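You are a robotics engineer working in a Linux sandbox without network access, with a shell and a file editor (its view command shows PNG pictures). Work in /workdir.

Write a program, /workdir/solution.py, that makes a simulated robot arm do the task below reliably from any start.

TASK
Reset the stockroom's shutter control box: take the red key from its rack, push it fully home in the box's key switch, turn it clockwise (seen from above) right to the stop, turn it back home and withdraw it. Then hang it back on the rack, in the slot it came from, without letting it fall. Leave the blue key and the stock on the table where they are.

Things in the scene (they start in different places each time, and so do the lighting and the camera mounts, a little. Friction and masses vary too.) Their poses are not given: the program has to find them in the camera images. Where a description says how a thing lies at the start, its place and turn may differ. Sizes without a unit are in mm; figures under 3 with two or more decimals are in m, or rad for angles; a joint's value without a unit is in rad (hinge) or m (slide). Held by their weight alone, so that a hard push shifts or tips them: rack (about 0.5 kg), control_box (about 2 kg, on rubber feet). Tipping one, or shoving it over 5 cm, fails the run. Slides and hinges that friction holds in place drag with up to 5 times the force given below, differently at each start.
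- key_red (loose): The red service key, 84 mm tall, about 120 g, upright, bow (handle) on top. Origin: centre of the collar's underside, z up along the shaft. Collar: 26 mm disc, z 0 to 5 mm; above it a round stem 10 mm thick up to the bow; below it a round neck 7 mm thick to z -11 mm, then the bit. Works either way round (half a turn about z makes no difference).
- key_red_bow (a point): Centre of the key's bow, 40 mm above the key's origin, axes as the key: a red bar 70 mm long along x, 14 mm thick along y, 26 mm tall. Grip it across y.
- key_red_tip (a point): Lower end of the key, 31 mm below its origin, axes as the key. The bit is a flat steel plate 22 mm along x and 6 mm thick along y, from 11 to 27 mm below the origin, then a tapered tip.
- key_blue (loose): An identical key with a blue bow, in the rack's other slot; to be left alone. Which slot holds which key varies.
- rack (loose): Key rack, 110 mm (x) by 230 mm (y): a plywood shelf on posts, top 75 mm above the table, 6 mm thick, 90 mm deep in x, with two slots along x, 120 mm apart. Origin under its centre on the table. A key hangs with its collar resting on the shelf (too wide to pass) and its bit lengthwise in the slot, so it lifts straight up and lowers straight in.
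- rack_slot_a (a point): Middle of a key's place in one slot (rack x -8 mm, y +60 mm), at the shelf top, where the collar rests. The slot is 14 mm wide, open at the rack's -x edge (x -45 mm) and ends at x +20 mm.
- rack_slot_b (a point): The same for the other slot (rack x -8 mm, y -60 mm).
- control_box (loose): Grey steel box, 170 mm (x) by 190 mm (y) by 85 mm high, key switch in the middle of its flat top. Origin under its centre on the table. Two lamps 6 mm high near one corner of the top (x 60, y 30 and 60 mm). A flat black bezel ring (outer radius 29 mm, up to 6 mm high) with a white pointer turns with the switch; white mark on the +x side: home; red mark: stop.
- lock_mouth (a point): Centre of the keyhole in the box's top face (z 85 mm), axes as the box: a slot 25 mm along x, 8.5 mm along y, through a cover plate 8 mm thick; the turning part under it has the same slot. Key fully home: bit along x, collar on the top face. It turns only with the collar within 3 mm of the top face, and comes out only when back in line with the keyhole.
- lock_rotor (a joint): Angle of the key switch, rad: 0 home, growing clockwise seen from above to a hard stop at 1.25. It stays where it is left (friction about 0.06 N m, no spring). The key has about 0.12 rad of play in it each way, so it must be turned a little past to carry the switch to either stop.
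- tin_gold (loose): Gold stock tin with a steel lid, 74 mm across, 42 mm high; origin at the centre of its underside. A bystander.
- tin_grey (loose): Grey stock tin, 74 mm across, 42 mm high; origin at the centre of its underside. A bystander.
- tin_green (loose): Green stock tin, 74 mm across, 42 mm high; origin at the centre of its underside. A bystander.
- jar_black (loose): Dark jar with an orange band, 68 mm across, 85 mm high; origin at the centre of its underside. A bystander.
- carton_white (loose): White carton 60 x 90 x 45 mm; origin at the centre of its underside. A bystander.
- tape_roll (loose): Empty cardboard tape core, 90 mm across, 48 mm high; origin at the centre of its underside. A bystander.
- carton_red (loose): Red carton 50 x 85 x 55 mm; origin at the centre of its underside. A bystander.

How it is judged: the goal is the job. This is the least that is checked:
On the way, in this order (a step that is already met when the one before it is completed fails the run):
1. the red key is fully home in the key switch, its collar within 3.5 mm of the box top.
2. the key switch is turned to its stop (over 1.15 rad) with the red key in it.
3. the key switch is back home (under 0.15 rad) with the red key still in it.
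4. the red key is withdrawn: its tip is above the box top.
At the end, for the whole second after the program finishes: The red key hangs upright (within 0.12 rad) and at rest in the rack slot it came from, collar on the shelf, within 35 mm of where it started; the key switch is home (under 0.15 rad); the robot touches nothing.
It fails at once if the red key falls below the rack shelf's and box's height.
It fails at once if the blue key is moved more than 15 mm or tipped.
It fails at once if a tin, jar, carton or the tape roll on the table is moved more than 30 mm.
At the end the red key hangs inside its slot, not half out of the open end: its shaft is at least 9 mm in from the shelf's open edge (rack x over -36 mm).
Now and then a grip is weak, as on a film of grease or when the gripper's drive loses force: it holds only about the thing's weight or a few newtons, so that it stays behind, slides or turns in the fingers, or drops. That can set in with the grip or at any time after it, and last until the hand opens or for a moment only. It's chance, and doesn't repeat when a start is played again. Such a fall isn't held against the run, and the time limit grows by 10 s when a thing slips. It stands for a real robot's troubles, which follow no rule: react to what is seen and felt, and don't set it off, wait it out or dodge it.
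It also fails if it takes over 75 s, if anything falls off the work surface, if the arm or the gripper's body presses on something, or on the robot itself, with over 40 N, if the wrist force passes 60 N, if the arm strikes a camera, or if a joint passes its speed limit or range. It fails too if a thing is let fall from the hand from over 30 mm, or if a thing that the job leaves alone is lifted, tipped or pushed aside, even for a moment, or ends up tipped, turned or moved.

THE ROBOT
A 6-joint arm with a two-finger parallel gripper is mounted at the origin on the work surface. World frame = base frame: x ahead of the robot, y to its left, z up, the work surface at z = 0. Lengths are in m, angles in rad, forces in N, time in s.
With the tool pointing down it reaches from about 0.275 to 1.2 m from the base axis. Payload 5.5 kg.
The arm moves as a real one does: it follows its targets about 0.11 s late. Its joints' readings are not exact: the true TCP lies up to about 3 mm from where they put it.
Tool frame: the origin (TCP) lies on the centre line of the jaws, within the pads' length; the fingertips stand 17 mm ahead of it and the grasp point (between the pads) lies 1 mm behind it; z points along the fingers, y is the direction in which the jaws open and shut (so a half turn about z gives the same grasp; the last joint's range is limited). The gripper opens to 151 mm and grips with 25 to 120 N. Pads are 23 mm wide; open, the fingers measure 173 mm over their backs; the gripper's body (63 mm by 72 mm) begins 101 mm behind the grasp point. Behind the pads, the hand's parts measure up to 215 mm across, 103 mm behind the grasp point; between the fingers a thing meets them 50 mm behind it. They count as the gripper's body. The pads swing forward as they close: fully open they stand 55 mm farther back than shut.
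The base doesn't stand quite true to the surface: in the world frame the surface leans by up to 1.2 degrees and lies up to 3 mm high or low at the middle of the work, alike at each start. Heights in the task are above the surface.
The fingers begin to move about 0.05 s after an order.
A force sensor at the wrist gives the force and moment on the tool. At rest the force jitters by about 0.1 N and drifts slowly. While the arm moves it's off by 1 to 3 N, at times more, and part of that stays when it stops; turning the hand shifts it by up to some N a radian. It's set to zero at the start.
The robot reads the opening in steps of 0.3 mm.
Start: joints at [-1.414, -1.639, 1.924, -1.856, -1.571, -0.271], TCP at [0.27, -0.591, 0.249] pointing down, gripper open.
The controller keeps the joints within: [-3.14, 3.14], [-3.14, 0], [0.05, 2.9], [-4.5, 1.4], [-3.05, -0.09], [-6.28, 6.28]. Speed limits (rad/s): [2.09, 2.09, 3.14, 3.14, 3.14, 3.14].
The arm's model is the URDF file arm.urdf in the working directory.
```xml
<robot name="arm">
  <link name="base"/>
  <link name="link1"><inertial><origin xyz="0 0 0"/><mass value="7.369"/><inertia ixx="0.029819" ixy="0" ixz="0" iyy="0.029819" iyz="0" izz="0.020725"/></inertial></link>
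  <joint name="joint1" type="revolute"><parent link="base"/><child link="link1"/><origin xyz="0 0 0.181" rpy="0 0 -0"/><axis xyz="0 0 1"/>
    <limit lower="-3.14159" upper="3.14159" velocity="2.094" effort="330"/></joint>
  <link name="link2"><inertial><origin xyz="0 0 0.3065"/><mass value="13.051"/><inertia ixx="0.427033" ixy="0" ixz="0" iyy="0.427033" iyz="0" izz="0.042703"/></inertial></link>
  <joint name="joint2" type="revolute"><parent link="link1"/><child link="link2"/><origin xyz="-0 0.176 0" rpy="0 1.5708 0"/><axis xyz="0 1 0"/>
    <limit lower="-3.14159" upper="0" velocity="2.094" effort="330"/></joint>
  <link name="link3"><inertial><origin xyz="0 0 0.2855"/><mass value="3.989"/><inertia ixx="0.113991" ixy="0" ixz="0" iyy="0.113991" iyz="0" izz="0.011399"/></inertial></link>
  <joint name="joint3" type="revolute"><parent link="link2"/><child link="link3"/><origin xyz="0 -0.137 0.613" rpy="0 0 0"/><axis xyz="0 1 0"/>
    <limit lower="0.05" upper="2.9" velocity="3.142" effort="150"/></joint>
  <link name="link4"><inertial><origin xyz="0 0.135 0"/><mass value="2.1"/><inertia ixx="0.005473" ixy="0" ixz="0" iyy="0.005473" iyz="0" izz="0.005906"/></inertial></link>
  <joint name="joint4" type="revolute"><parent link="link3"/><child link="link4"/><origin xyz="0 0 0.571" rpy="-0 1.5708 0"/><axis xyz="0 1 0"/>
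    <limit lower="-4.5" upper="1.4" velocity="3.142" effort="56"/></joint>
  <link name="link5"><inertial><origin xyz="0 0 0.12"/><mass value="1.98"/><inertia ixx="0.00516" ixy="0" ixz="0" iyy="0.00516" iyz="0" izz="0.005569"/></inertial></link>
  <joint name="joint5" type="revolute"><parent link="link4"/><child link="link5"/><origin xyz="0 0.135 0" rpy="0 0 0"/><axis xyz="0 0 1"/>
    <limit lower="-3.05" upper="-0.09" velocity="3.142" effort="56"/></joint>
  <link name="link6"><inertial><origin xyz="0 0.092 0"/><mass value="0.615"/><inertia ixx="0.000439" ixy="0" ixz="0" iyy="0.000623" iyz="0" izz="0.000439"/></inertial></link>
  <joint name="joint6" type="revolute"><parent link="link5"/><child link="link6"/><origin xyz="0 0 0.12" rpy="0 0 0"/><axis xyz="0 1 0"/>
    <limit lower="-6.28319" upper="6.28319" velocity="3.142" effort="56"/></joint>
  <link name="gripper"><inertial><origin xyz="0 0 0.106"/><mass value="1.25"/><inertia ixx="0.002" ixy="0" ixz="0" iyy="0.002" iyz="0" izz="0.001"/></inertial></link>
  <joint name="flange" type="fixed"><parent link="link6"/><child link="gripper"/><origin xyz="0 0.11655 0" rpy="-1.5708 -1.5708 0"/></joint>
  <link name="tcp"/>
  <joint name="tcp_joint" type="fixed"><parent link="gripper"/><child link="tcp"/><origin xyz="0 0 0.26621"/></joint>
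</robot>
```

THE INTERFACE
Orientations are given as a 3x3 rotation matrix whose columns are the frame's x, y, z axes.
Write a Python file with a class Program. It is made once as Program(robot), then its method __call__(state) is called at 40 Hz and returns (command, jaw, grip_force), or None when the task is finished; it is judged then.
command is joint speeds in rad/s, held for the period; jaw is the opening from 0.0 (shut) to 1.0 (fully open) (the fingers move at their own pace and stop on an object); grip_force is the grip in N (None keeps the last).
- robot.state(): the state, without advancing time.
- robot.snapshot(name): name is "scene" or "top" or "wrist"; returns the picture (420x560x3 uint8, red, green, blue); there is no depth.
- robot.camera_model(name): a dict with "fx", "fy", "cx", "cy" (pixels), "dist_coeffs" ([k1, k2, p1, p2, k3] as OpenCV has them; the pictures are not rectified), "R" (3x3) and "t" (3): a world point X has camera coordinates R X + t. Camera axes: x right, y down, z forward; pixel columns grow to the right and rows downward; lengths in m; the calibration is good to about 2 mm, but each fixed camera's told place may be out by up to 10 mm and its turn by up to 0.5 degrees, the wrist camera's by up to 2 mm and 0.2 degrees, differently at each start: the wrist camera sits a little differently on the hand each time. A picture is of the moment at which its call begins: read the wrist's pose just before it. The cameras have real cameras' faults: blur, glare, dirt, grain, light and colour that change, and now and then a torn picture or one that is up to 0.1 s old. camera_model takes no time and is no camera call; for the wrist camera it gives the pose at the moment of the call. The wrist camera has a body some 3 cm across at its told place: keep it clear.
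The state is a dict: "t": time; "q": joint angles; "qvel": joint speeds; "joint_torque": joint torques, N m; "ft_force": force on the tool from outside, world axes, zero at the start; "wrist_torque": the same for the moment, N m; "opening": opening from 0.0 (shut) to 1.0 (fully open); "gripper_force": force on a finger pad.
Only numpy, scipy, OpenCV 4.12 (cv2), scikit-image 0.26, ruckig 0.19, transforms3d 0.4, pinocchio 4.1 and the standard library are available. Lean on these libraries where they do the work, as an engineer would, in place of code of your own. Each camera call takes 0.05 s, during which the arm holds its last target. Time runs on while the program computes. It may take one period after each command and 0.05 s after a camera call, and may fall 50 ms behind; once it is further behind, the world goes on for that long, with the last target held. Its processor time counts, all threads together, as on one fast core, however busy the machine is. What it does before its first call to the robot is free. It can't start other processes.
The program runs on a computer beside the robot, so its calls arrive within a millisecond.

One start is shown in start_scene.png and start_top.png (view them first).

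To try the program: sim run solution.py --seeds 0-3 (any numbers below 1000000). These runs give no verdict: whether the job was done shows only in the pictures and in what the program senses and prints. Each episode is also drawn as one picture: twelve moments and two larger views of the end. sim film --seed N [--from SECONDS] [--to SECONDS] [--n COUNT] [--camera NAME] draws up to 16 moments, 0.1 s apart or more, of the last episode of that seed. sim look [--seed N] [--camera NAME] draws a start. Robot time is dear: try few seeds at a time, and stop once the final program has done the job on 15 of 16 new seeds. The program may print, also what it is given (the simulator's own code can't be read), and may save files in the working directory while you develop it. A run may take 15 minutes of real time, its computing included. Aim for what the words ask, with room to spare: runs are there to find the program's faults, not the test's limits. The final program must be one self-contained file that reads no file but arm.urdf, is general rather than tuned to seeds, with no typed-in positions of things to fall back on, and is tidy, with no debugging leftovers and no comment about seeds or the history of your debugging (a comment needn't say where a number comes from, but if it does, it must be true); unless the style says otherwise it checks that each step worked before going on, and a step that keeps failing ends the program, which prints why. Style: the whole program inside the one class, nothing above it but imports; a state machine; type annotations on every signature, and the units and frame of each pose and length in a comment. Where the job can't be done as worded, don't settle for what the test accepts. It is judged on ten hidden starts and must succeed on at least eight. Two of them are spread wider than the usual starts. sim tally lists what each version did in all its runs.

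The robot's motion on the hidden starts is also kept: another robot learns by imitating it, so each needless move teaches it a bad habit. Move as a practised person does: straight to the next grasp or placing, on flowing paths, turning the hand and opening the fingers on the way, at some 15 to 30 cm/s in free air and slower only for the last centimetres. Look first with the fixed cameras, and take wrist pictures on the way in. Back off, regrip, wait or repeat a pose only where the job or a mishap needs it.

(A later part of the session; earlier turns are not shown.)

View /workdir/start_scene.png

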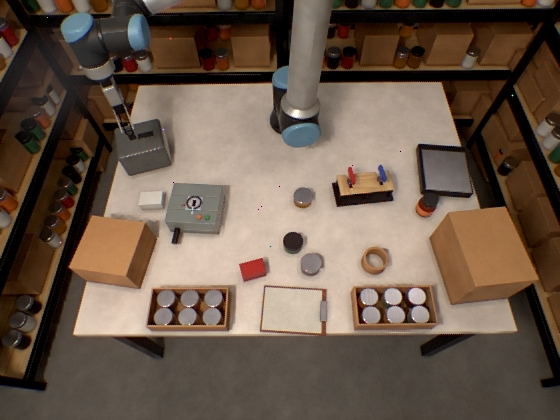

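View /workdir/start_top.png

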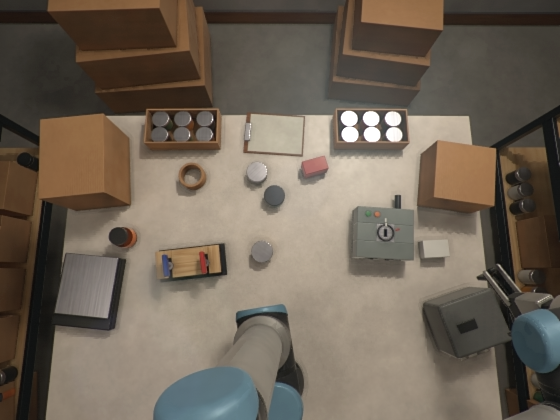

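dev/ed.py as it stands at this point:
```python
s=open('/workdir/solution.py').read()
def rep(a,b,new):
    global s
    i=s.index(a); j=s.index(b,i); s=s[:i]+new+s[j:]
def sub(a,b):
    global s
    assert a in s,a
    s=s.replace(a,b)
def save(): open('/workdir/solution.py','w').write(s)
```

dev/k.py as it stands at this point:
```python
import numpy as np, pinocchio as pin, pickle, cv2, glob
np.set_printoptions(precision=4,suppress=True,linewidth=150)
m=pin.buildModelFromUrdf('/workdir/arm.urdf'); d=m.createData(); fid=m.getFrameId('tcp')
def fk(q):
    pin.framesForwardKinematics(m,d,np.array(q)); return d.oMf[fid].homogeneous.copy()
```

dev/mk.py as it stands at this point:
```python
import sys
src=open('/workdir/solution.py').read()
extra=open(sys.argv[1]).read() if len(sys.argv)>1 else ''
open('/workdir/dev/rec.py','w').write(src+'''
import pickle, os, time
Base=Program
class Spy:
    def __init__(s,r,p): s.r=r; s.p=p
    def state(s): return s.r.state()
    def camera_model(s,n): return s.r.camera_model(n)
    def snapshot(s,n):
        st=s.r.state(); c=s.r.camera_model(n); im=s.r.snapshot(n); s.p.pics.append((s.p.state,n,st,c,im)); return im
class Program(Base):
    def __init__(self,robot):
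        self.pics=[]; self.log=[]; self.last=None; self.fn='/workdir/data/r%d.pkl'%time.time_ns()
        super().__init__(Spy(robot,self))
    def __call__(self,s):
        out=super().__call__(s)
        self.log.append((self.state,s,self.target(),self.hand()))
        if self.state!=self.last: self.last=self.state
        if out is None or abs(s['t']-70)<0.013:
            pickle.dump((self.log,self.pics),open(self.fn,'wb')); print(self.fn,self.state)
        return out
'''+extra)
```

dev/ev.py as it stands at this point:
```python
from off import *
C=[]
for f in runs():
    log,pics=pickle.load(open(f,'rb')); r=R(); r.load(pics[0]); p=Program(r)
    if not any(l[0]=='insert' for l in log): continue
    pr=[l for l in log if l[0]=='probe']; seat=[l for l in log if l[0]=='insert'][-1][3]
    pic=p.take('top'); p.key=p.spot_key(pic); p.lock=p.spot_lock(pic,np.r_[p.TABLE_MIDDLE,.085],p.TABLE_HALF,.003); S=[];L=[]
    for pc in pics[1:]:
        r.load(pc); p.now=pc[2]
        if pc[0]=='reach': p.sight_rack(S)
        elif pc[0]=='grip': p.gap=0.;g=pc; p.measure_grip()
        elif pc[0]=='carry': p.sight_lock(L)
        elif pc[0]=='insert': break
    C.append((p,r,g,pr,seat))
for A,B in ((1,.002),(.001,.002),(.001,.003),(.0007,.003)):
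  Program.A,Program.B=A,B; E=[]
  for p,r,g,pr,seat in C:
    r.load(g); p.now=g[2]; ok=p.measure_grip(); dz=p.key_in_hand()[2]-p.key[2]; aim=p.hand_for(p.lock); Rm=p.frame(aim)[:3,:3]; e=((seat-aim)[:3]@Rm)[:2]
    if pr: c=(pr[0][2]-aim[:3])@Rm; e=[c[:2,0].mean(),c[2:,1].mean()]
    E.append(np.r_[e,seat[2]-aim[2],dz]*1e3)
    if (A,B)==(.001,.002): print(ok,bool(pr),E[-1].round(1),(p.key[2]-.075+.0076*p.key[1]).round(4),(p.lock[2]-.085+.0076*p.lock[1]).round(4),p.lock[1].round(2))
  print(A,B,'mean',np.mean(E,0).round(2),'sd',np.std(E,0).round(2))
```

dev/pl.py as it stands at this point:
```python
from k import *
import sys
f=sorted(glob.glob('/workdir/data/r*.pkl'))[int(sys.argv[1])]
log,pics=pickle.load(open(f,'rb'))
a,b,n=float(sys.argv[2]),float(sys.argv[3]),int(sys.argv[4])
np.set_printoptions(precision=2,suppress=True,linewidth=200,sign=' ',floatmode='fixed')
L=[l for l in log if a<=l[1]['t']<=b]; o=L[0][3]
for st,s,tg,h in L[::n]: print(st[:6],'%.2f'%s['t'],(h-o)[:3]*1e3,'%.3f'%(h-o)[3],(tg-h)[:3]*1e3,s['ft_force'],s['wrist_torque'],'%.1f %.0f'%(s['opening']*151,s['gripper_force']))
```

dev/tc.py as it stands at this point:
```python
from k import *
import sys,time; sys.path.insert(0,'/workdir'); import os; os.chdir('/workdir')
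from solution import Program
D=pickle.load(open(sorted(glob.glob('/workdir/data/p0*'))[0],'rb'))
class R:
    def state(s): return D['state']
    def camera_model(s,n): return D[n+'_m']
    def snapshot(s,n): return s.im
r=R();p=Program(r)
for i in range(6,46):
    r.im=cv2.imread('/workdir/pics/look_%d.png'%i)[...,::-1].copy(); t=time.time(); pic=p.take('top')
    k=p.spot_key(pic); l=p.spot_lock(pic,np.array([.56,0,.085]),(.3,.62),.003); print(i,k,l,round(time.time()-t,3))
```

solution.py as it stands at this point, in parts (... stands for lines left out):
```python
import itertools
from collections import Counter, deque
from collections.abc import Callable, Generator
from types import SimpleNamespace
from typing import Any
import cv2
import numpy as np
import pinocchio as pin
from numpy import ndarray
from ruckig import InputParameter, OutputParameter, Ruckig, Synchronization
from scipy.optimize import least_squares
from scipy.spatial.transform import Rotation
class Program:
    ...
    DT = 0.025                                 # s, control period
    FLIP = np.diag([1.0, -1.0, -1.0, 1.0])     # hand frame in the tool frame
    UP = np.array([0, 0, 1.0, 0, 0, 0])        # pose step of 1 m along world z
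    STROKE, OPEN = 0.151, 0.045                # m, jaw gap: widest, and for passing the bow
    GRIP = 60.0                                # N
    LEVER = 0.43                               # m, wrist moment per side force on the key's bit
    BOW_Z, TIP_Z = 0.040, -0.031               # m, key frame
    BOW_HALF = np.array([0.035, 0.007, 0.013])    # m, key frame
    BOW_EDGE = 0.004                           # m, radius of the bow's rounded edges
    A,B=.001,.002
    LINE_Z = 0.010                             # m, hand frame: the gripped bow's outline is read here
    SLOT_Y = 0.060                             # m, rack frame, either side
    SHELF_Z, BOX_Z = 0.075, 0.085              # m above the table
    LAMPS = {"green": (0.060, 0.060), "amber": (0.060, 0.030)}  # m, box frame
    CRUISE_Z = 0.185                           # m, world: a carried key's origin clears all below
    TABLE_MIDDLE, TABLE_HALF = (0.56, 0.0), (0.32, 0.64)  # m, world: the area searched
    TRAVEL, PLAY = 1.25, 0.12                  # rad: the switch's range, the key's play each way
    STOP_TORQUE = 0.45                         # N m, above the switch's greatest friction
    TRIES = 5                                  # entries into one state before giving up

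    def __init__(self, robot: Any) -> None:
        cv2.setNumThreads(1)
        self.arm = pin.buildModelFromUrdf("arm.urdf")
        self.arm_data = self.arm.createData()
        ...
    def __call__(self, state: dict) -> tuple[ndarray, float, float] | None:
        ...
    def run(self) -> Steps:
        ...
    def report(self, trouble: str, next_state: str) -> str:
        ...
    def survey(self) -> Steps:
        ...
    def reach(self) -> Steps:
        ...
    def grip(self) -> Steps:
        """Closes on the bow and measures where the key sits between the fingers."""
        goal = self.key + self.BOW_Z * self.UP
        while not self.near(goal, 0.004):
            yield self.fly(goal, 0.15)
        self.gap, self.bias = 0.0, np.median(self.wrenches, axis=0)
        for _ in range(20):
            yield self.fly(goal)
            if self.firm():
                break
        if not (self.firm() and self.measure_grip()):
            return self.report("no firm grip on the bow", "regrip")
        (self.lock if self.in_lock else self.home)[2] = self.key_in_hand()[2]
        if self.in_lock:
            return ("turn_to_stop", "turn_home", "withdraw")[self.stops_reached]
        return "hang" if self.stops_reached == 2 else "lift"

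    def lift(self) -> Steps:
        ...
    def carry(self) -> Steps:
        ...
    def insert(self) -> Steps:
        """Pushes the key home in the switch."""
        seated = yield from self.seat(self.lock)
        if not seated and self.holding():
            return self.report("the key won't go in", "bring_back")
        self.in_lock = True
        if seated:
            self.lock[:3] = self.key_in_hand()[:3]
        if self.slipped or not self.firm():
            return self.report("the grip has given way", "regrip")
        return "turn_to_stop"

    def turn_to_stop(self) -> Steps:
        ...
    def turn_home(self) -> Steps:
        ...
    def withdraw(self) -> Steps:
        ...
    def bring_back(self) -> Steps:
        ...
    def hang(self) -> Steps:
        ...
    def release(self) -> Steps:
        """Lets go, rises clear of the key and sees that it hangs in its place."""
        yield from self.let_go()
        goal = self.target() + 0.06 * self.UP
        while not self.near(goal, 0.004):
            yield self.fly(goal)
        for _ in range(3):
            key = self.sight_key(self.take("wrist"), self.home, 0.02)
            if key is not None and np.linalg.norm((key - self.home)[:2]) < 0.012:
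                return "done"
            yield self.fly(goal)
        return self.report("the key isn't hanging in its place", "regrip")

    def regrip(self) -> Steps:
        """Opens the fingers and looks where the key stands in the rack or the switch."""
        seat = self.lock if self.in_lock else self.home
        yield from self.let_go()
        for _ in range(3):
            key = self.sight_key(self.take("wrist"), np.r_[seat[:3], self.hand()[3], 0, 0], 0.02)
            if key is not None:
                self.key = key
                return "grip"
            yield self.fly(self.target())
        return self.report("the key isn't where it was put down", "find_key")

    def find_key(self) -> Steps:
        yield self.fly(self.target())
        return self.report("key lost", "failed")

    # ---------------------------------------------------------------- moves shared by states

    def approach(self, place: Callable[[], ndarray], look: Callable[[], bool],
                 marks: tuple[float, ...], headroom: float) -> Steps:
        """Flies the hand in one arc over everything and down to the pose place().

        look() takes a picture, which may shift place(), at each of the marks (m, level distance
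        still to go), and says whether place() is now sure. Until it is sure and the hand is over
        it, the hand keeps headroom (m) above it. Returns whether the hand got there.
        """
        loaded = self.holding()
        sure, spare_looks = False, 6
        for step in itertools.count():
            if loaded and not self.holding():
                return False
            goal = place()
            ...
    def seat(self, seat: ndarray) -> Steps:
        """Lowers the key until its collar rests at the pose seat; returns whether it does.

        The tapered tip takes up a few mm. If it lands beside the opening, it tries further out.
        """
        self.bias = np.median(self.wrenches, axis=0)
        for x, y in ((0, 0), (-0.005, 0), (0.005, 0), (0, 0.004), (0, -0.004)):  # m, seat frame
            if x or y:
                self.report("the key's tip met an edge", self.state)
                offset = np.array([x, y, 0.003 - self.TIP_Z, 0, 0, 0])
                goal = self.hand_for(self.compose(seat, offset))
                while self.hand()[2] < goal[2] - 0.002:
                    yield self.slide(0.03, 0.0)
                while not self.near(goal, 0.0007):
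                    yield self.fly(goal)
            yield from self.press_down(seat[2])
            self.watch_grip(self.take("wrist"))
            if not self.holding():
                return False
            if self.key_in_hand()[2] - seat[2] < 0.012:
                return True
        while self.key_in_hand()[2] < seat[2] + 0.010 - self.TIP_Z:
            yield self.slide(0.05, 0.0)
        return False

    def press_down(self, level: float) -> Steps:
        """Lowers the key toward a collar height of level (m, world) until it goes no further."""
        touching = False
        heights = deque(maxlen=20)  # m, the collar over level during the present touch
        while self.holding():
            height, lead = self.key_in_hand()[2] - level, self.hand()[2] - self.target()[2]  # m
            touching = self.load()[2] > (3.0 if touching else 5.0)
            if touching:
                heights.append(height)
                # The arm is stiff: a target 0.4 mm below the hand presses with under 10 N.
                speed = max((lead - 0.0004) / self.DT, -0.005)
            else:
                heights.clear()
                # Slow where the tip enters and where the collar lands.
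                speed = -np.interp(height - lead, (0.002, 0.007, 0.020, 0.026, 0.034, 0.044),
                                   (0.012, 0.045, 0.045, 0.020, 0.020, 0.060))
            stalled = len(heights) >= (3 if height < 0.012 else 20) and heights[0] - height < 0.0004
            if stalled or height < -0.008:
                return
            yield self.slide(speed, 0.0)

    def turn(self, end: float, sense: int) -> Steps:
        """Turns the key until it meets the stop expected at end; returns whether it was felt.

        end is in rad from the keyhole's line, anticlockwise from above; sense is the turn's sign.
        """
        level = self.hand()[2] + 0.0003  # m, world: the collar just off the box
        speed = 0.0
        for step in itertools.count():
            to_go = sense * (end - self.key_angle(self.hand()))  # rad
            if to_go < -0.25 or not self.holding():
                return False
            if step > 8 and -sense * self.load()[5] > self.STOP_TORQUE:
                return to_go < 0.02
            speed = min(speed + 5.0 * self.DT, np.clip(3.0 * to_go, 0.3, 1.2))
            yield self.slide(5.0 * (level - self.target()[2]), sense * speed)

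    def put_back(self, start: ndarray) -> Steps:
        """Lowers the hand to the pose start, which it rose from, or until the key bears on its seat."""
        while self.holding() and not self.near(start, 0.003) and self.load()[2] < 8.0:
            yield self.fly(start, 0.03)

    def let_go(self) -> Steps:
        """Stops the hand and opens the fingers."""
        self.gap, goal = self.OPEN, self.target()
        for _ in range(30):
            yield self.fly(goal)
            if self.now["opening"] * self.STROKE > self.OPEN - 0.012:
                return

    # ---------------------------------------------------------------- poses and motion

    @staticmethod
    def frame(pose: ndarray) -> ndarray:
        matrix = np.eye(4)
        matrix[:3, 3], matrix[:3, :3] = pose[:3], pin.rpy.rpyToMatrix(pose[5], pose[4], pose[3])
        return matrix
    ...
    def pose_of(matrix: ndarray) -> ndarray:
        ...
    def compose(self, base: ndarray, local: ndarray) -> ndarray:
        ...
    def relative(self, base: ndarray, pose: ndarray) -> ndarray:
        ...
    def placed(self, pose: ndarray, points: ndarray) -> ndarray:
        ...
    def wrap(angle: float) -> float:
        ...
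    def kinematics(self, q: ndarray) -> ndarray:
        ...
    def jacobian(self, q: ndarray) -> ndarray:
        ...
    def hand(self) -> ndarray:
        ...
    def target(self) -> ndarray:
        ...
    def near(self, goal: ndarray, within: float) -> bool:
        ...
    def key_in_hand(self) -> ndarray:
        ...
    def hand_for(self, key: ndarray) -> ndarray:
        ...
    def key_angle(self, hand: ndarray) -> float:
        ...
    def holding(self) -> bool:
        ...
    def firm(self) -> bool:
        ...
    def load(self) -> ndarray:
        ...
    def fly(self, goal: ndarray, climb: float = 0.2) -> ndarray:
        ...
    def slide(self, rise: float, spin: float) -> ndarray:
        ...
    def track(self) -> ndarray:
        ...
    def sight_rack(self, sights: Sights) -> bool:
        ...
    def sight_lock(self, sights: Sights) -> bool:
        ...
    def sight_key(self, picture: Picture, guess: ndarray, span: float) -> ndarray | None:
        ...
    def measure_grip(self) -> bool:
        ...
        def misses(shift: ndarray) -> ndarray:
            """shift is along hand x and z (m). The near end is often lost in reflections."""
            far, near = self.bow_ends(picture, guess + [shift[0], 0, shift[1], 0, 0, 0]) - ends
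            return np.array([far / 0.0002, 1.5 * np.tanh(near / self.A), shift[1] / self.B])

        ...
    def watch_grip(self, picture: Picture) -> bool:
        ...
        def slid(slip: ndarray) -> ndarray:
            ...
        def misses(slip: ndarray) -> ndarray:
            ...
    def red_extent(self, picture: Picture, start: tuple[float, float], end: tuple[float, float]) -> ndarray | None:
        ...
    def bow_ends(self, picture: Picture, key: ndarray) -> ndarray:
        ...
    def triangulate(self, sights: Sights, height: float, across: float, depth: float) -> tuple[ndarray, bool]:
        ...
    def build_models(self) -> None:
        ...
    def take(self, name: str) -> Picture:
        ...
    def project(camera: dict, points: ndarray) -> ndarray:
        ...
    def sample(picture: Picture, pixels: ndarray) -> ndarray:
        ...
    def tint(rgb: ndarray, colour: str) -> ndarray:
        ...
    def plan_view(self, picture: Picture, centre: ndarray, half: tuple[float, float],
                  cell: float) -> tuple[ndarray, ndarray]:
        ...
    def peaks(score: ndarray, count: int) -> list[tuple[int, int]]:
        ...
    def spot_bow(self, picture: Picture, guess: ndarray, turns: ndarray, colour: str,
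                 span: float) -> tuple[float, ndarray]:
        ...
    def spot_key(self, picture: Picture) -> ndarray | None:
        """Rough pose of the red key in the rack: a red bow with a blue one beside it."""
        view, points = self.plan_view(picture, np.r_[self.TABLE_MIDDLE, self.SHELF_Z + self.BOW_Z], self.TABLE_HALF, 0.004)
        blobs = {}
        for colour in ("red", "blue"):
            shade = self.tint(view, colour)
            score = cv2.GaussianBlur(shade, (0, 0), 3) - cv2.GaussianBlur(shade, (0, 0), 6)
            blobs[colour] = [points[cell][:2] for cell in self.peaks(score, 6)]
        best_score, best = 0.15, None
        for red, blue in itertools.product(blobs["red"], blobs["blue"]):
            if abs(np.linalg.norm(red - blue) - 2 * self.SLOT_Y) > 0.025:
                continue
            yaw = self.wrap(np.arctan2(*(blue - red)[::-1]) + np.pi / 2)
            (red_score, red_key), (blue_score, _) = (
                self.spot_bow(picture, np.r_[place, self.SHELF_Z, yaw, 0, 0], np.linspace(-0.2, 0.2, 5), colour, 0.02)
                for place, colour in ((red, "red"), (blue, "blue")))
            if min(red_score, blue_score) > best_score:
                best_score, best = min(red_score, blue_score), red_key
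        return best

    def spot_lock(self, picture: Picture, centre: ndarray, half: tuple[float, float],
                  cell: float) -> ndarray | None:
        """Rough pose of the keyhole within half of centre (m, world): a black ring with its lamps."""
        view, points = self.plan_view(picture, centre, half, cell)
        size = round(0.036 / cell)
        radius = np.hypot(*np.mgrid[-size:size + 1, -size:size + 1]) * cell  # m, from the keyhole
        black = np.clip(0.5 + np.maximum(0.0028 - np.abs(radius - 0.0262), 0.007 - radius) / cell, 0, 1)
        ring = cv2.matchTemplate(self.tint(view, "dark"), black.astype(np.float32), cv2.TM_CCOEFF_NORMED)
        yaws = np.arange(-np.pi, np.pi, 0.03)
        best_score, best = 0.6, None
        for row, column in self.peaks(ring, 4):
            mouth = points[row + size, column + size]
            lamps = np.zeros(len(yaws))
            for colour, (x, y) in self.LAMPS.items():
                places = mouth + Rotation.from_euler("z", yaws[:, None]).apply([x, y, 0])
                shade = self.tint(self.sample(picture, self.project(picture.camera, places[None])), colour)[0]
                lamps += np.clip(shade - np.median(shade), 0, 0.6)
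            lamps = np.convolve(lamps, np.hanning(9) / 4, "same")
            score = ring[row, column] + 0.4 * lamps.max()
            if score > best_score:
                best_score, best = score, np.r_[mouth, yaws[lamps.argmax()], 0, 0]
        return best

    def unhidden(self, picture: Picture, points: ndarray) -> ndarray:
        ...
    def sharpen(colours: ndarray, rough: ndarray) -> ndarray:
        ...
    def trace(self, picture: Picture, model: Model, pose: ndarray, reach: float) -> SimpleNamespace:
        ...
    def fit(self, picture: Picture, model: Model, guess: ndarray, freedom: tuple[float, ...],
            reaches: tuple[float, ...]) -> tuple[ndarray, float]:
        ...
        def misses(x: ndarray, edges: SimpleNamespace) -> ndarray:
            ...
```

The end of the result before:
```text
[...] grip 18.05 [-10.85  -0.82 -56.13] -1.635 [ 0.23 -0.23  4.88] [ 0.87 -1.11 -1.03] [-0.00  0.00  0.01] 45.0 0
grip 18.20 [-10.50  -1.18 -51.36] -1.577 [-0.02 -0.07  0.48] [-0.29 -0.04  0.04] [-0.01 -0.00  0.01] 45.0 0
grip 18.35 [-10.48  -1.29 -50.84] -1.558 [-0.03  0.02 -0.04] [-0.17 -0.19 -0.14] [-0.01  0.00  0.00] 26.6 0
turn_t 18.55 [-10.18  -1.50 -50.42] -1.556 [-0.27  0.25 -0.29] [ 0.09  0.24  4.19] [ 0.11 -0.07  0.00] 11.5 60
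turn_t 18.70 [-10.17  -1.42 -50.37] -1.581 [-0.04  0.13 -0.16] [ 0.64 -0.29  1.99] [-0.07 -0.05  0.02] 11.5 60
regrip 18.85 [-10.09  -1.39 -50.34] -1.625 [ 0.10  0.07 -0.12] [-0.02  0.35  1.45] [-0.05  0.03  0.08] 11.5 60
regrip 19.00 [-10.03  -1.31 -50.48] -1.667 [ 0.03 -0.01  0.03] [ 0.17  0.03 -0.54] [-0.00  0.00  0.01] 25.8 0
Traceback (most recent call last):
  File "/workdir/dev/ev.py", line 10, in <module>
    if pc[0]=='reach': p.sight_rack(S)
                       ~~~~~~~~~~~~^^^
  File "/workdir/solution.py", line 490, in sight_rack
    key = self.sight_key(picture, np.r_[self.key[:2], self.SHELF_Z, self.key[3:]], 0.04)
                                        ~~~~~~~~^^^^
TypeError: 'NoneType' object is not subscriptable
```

```bash
cd /workdir/dev; python - <<'E'
s=open('ev.py').read()
s=s.replace("    pic=p.take('top'); p.key","    r.load([x for x in pics if x[0]=='survey'][-1]); print([x[1] for x in pics if x[0]=='survey'],f) if pics[1][0]=='survey' else 0\n    if pics[1][0]=='survey': cv2.imwrite('pics/m.png',cv2.resize(np.hstack([pics[0][4],pics[1][4]]),None,fx=1.7,fy=1.7)[...,::-1])\n    pic=p.take('top'); p.key")
open('ev.py','w').write(s)
E
python ev.py
```

View /workdir/pics/m.png

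```text
['top', 'scene'] /workdir/data/r1799217151601060186.pkl
1 0.002 mean [1.66 0.27 2.8  0.  ] sd [1.65 0.86 2.42 0.  ]
True False [ 1.1  1.6  0.9 -1. ] 0.0013 -0.0 0.37
True False [ 2.2  1.3  1.3 -1.1] 0.001 -0.0008 -0.17
True False [5.5 0.5 2.1 1.3] 0.0012 0.0023 0.2
True False [ 1.   0.7  2.9 -1.2] 0.0024 -0.0014 -0.28
True False [ 5.7 -0.1  6.1 -0.5] 0.0009 -0.0046 -0.3
True True [-1.1 -2.9 -0.  -0.8] -0.0004 -0.0008 0.37
True True [ 0.9 -0.5  3.5 -0.7] 0.0016 -0.0018 -0.26
True True [-0.5  0.  -1.3 -0.6] 0.0003 0.0016 0.24
True True [ 0.8  0.   3.6 -0.8] 0.0013 -0.0025 -0.21
True True [-1.7  0.1 -1.5 -0.3] -0.0002 0.0015 0.23
True True [ 1.1  0.1  4.1 -1. ] 0.0012 -0.0031 -0.33
True False [ 1.5  0.9 -1.7 -0.6] 0.0002 0.0019 0.24
True False [ 0.9  0.1  2.3 -1.1] 0.0011 -0.002 -0.26
True False [ 1.   0.2  2.7 -1.1] 0.0024 -0.0009 -0.23
True False [ 1.5 -0.   2.3 -1.2] -0.0003 -0.0029 -0.16
True False [ 0.4 -0.   2.3  0.3] 0.0012 -0.0005 0.29
True False [ 1.5  0.5  1.7 -1.1] 0.0014 -0.0009 0.22
True False [ 2.1  1.1  7.1 -0. ] 0.0009 -0.0006 -0.28
True False [-0.1  0.2  1.9  1.1] 0.0012 0.0008 0.32
True False [ 1.4 -0.   0.9 -1.2] 0.0013 -0.0003 -0.24
True False [4.5 1.7 8.  0. ] 0.0024 -0.0039 -0.27
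True False [ 0.7 -0.2  2.6 -1. ] 0.0011 -0.002 -0.25
True False [ 0.6 -0.3 -0.4 -0.9] -0.0004 -0.0006 0.32
True False [ 0.2 -0.4  0.4  0. ] 0.0007 0.0009 0.3
True False [ 0.6  0.1  4.  -0.7] 0.0011 -0.0034 -0.22
0.001 0.002 mean [ 1.28  0.19  2.23 -0.57] sd [1.7  0.85 2.41 0.67]
0.001 0.003 mean [ 1.01  0.13  1.8  -1.  ] sd [1.67 0.85 2.37 1.16]
0.0007 0.003 mean [ 0.95  0.11  1.71 -1.09] sd [1.87 0.85 2.56 1.35]
```

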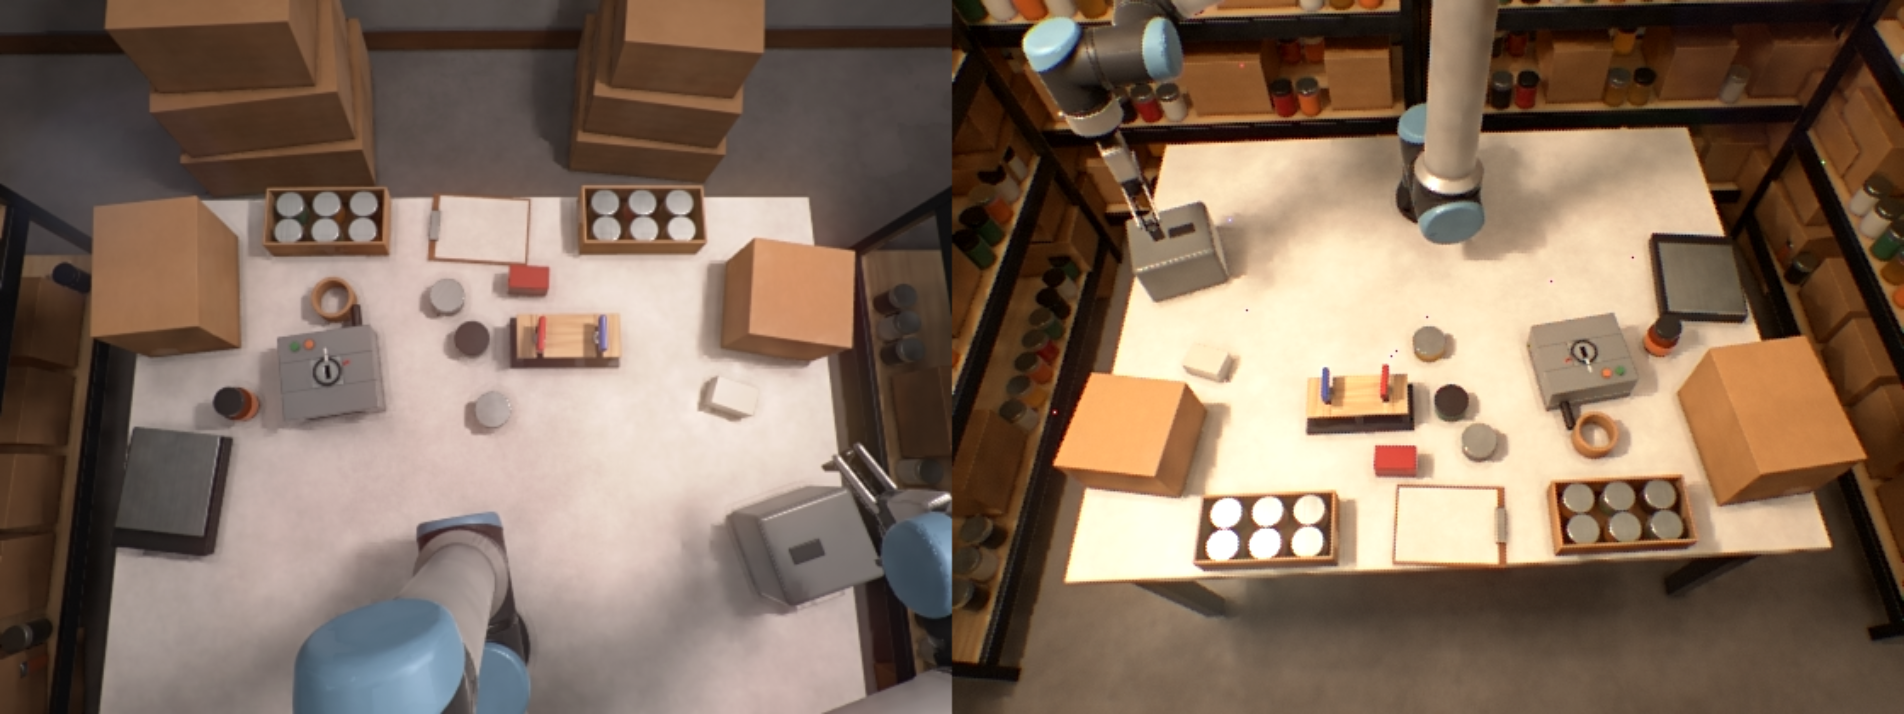

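```bash
cd /workdir/dev; python - <<'E'
from ed import *
sub("    A,B=.001,.002\n","")
sub("near / self.A), shift[1] / self.B","near / 0.001), shift[1] / 0.003")
rep("            if min(red_score, blue_score) > best_score:","        return best\n",'''            if red_score > 0 and red_score * blue_score > best_score:
                best_score, best = red_score * blue_score, red_key
''')
sub("best_score, best = 0.15, None","best_score, best = 0.02, None")
sub('''        (self.lock if self.in_lock else self.home)[2] = self.key_in_hand()[2]
        if self.in_lock:
            return ("turn_to_stop", "turn_home", "withdraw")[self.stops_reached]
''','''        if self.in_lock:
            return ("turn_to_stop", "turn_home", "withdraw")[self.stops_reached]
        self.home[2] = self.key_in_hand()[2]
''')
sub('''        if seated:
            self.lock[:3] = self.key_in_hand()[:3]
        if self.slipped or not self.firm():
            return self.report("the grip has given way", "regrip")
''','''        if self.slipped or not self.firm():
            return self.report("the grip has given way", "regrip")
        self.lock[:3] = self.key_in_hand()[:3]
''')
sub('''            yield from self.press_down(seat[2])
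            self.watch_grip(self.take("wrist"))
            if not self.holding():
                return False
''','''            felt = yield from self.press_down(seat[2])
            if not self.watch_grip(self.take("wrist")):
                return False
            self.slipped |= not felt  # only a key that gives way in the fingers lands unfelt
''')
sub('''until it goes no further."""''','''; returns whether it came to bear."""''')
sub("level (m, world) ;","level (m, world);")
sub('''            if stalled or height < -0.008:
                return
            yield self.slide(speed, 0.0)
''','''            if stalled or height < -0.010:
                return stalled
            yield self.slide(speed, 0.0)
        return False
''')
rep("        level = self.hand()[2] + 0.0003","    def put_back",'''        speed = 0.0  # rad/s
        drag = []    # N m, the switch's friction well short of the stop
        while self.holding():
            to_go = sense * (end - self.key_angle(self.hand()))  # rad
            force, torque = self.load()[2], -sense * self.load()[5]
            if 0.15 < to_go < 0.6:
                drag.append(torque)
            if speed > 0.25 and to_go < 0.02 and torque > np.median(drag or [self.MAX_DRAG]) + 0.12:
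                return True
            if to_go < -0.18 or torque > 2 * self.MAX_DRAG:
                break
            speed = min(speed + 5.0 * self.DT, np.clip(3.5 * to_go, 0.3, 1.3))
            yield self.slide(0.00025 * (force - np.clip(force, -5.0, 5.0)), sense * speed)
        return False

''')
rep("    STOP_TORQUE","    TRIES","    MAX_DRAG = 0.3                             # N m, the switch's greatest friction\n")
rep("    def find_key","    # ---------------------------------------------------------------- moves",'''    def find_key(self) -> Steps:
        """Looks from above whether a lost key has fallen back into the nearer of its two seats."""
        hand = self.hand()
        self.in_lock = np.linalg.norm((self.lock - hand)[:2]) < np.linalg.norm((self.home - hand)[:2])
        seat = self.lock if self.in_lock else self.home
        seat = np.r_[seat[:3], hand[3] + self.wrap(seat[3] - hand[3]), 0, 0]
        goal = np.r_[seat[:2], max(hand[2], seat[2] + self.BOW_Z + 0.06), seat[3:]]
        self.gap = self.OPEN
        while not self.near(goal, 0.002):
            yield self.fly(goal)
        if (yield from self.look_for_key(seat)):
            return "grip"
        return self.report("the key has fallen where it can't be taken by its bow", "failed")

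''')
rep("        for _ in range(3):\n            key = self.sight_key(self.take(\"wrist\"), self.home",'        return self.report("the key isn\'t hanging','''        if (yield from self.look_for_key(self.home)) and np.linalg.norm((self.key - self.home)[:2]) < 0.012:
            return "done"
''')
rep("        for _ in range(3):\n            key = self.sight_key(self.take(\"wrist\"), np.r_[seat",'        return self.report("the key isn\'t where','''        if (yield from self.look_for_key(np.r_[seat[:3], self.hand()[3], 0, 0])):
            return "grip"
''')
sub('''    # ---------------------------------------------------------------- poses and motion''','''    def look_for_key(self, guess: ndarray) -> Steps:
        """Measures the pose of the key left standing near the pose guess; returns whether it is there."""
        for _ in range(3):
            key = self.sight_key(self.take("wrist"), guess, 0.02)
            if key is not None:
                self.key = key
                return True
            yield self.fly(self.target())
        return False

    # ---------------------------------------------------------------- poses and motion''')
save()
E
sed -i 's/; l=p.spot_lock(pic,np.array(\[.56,0,.085\]),(.3,.62),.003); print(i,k,l,/; l=p.spot_lock(pic,np.array([.56,0,.085]),p.TABLE_HALF,.003); print(i,k[:4],l[:4],/' tc.py; python tc.py | cut -c1-100 | paste - - ; cat > sp.py <<'E'
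from k import *
import sys
log,pics=pickle.load(open(sorted(glob.glob('/workdir/data/r*.pkl'))[int(sys.argv[1])],'rb'))
t=np.array([l[1]['t'] for l in log]); H=np.array([l[3] for l in log]); ok=np.r_[True,np.diff(t)>1e-3]; t=t[ok];H=H[ok]
V=np.gradient(H,t,axis=0); im=np.full((900,1800,3),255,np.uint8); X=(t/t[-1]*1780+10)
def line(y,c): cv2.polylines(im,[np.c_[X,y].astype(np.int32)],False,c,2)
line(400-np.linalg.norm(V[:,:3],axis=1)*1100,(0,0,0)); line(400-V[:,2]*1100,(255,0,0)); line(400-V[:,3]*100,(0,150,0)); line(890-(H[:,2]-.1)*2000,(0,0,255))
for s in range(int(t[-1])+1): cv2.putText(im,str(s),(int(s/t[-1]*1780+5),420),0,.5,(0,0,0))
cv2.line(im,(0,400),(1800,400),(150,150,150)); cv2.imwrite('/workdir/pics/m.png',im)
E
cd ..; python dev/mk.py dev/x_std.py; sim run dev/rec.py --seeds 104,107 | grep -v -e drawn -e printed; cd dev; python sp.py -1
```

View /workdir/pics/m.png

```text
6 [ 0.56    0.244   0.075  -0.2111] [ 0.498  -0.31    0.085  -0.2616] 0.084	7 [ 0.472  -0.094   0.075  -0.1371] [ 0.483   0.371   0.085  -0.3216] 0.1
8 [ 0.61    0.208   0.075  -0.0713] [ 0.552  -0.259   0.085  -0.1416] 0.062	9 [ 0.588  -0.216   0.075  -0.2692] [0.525  0.212  0.085  0.2184] 0.071
10 [0.538 0.25  0.075 0.1  ] [ 0.573  -0.205   0.085  -0.1416] 0.103	11 [ 0.544  -0.294   0.075   0.0767] [0.528  0.224  0.085  0.3084] 0.13
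12 [ 0.572  0.226  0.075 -0.204] [ 0.528  -0.325   0.085   0.1884] 0.093	13 [ 0.36    0.248   0.075  -0.2218] [ 0.453  -0.277   0.085  -0.2616] 0.103
14 [ 0.516 -0.14   0.075 -0.311] [ 0.621   0.182   0.085  -0.2916] 0.101	15 [ 0.478  -0.266   0.075  -0.2547] [ 0.537   0.224   0.085  -0.3816] 0.14
16 [ 0.466  -0.286   0.075   0.2326] [0.654  0.167  0.085  0.0984] 0.063	17 [ 0.47   0.254  0.075 -0.243] [ 0.468  -0.391   0.085  -0.1416] 0.104
18 [ 0.604 -0.206  0.075 -0.204] [0.477  0.254  0.085  0.2484] 0.075	19 [ 0.566   0.142   0.075  -0.1371] [ 0.585  -0.322   0.085   0.0384] 0.103
20 [ 0.528 -0.352  0.075 -0.245] [0.606  0.275  0.085  0.0384] 0.096	21 [ 0.482  -0.276   0.075  -0.3783] [0.417  0.317  0.085  0.0384] 0.099
22 [ 0.462 -0.256  0.075 -0.1  ] [0.423  0.353  0.085  0.3384] 0.067	23 [ 0.604   0.224   0.075  -0.1743] [ 0.489  -0.103   0.085  -0.2616] 0.061
24 [ 0.508  -0.27    0.075   0.0644] [0.519  0.29   0.085  0.2484] 0.141	25 [ 0.514  0.13   0.075 -0.304] [ 0.618  -0.307   0.085  -0.2616] 0.1
26 [ 0.466  -0.122   0.075   0.0356] [ 0.576   0.29    0.085  -0.3216] 0.062	27 [0.488  0.216  0.075  0.0371] [ 0.558  -0.184   0.085   0.2484] 0.077
28 [0.644  0.168  0.075  0.1666] [ 0.585  -0.256   0.085  -0.2616] 0.14	29 [ 0.614  -0.136   0.075  -0.0707] [ 0.528   0.143   0.085  -0.2316] 0.063
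30 [ 0.544   0.262   0.075  -0.1672] [ 0.579  -0.196   0.085   0.3084] 0.06	31 [0.568  0.276  0.075  0.0003] [ 0.591  -0.328   0.085  -0.0816] 0.099
32 [0.404  0.278  0.075  0.1689] [ 0.585  -0.289   0.085  -0.2316] 0.103	33 [ 0.456  -0.286   0.075  -0.0326] [ 0.462   0.332   0.085  -0.2616] 0.179
34 [ 0.52   -0.272   0.075  -0.0651] [0.42   0.176  0.085  0.1284] 0.096	35 [ 0.482  -0.16    0.075  -0.2292] [0.546  0.161  0.085  0.0084] 0.062
36 [0.496  0.254  0.075  0.1689] [ 0.489  -0.277   0.085   0.2184] 0.071	37 [ 0.546  -0.274   0.075   0.3009] [0.618  0.128  0.085  0.2784] 0.105
38 [ 0.416   0.43    0.075  -0.0334] [ 0.549  -0.199   0.085   0.2484] 0.118	39 [ 0.4    -0.17    0.075   0.0997] [ 0.507   0.164   0.085  -0.2916] 0.1
40 [0.49   0.158  0.075  0.1345] [ 0.516  -0.238   0.085  -0.0216] 0.105	41 [ 0.538 -0.298  0.075 -0.204] [ 0.555   0.338   0.085  -0.1716] 0.07
42 [ 0.488  -0.38    0.075  -0.2974] [ 0.525   0.338   0.085  -0.1116] 0.075	43 [0.484  0.148  0.075  0.1326] [ 0.48   -0.214   0.085   0.0384] 0.132
44 [0.632  0.254  0.075  0.1651] [ 0.513  -0.289   0.085   0.1284] 0.182	45 [0.448  0.15   0.075  0.1292] [ 0.528  -0.265   0.085  -0.1716] 0.073
seed 104: ran (19.87 s)
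  peaks (forces smoothed over 0.04 s; joint_speed as a share of its limit): {'wrist_N': 12.29, 'joint_speed': 0.41}
      seat [ 0.4 -0.3  2.2] slip [0. 0. 0.]
      seat [0.9 0.2 0.2] slip [0. 0. 0.]
    /workdir/data/r1799217313611873393.pkl done
seed 107: ran (19.85 s)
  peaks (forces smoothed over 0.04 s; joint_speed as a share of its limit): {'wrist_N': 41.33, 'joint_speed': 0.41}
      seat [ 2.  -1.   5.9] slip [0. 0. 0.]
      seat [0.2 0.1 0.2] slip [0. 0. 0.]
    /workdir/data/r1799217313719908009.pkl done
2 run
```

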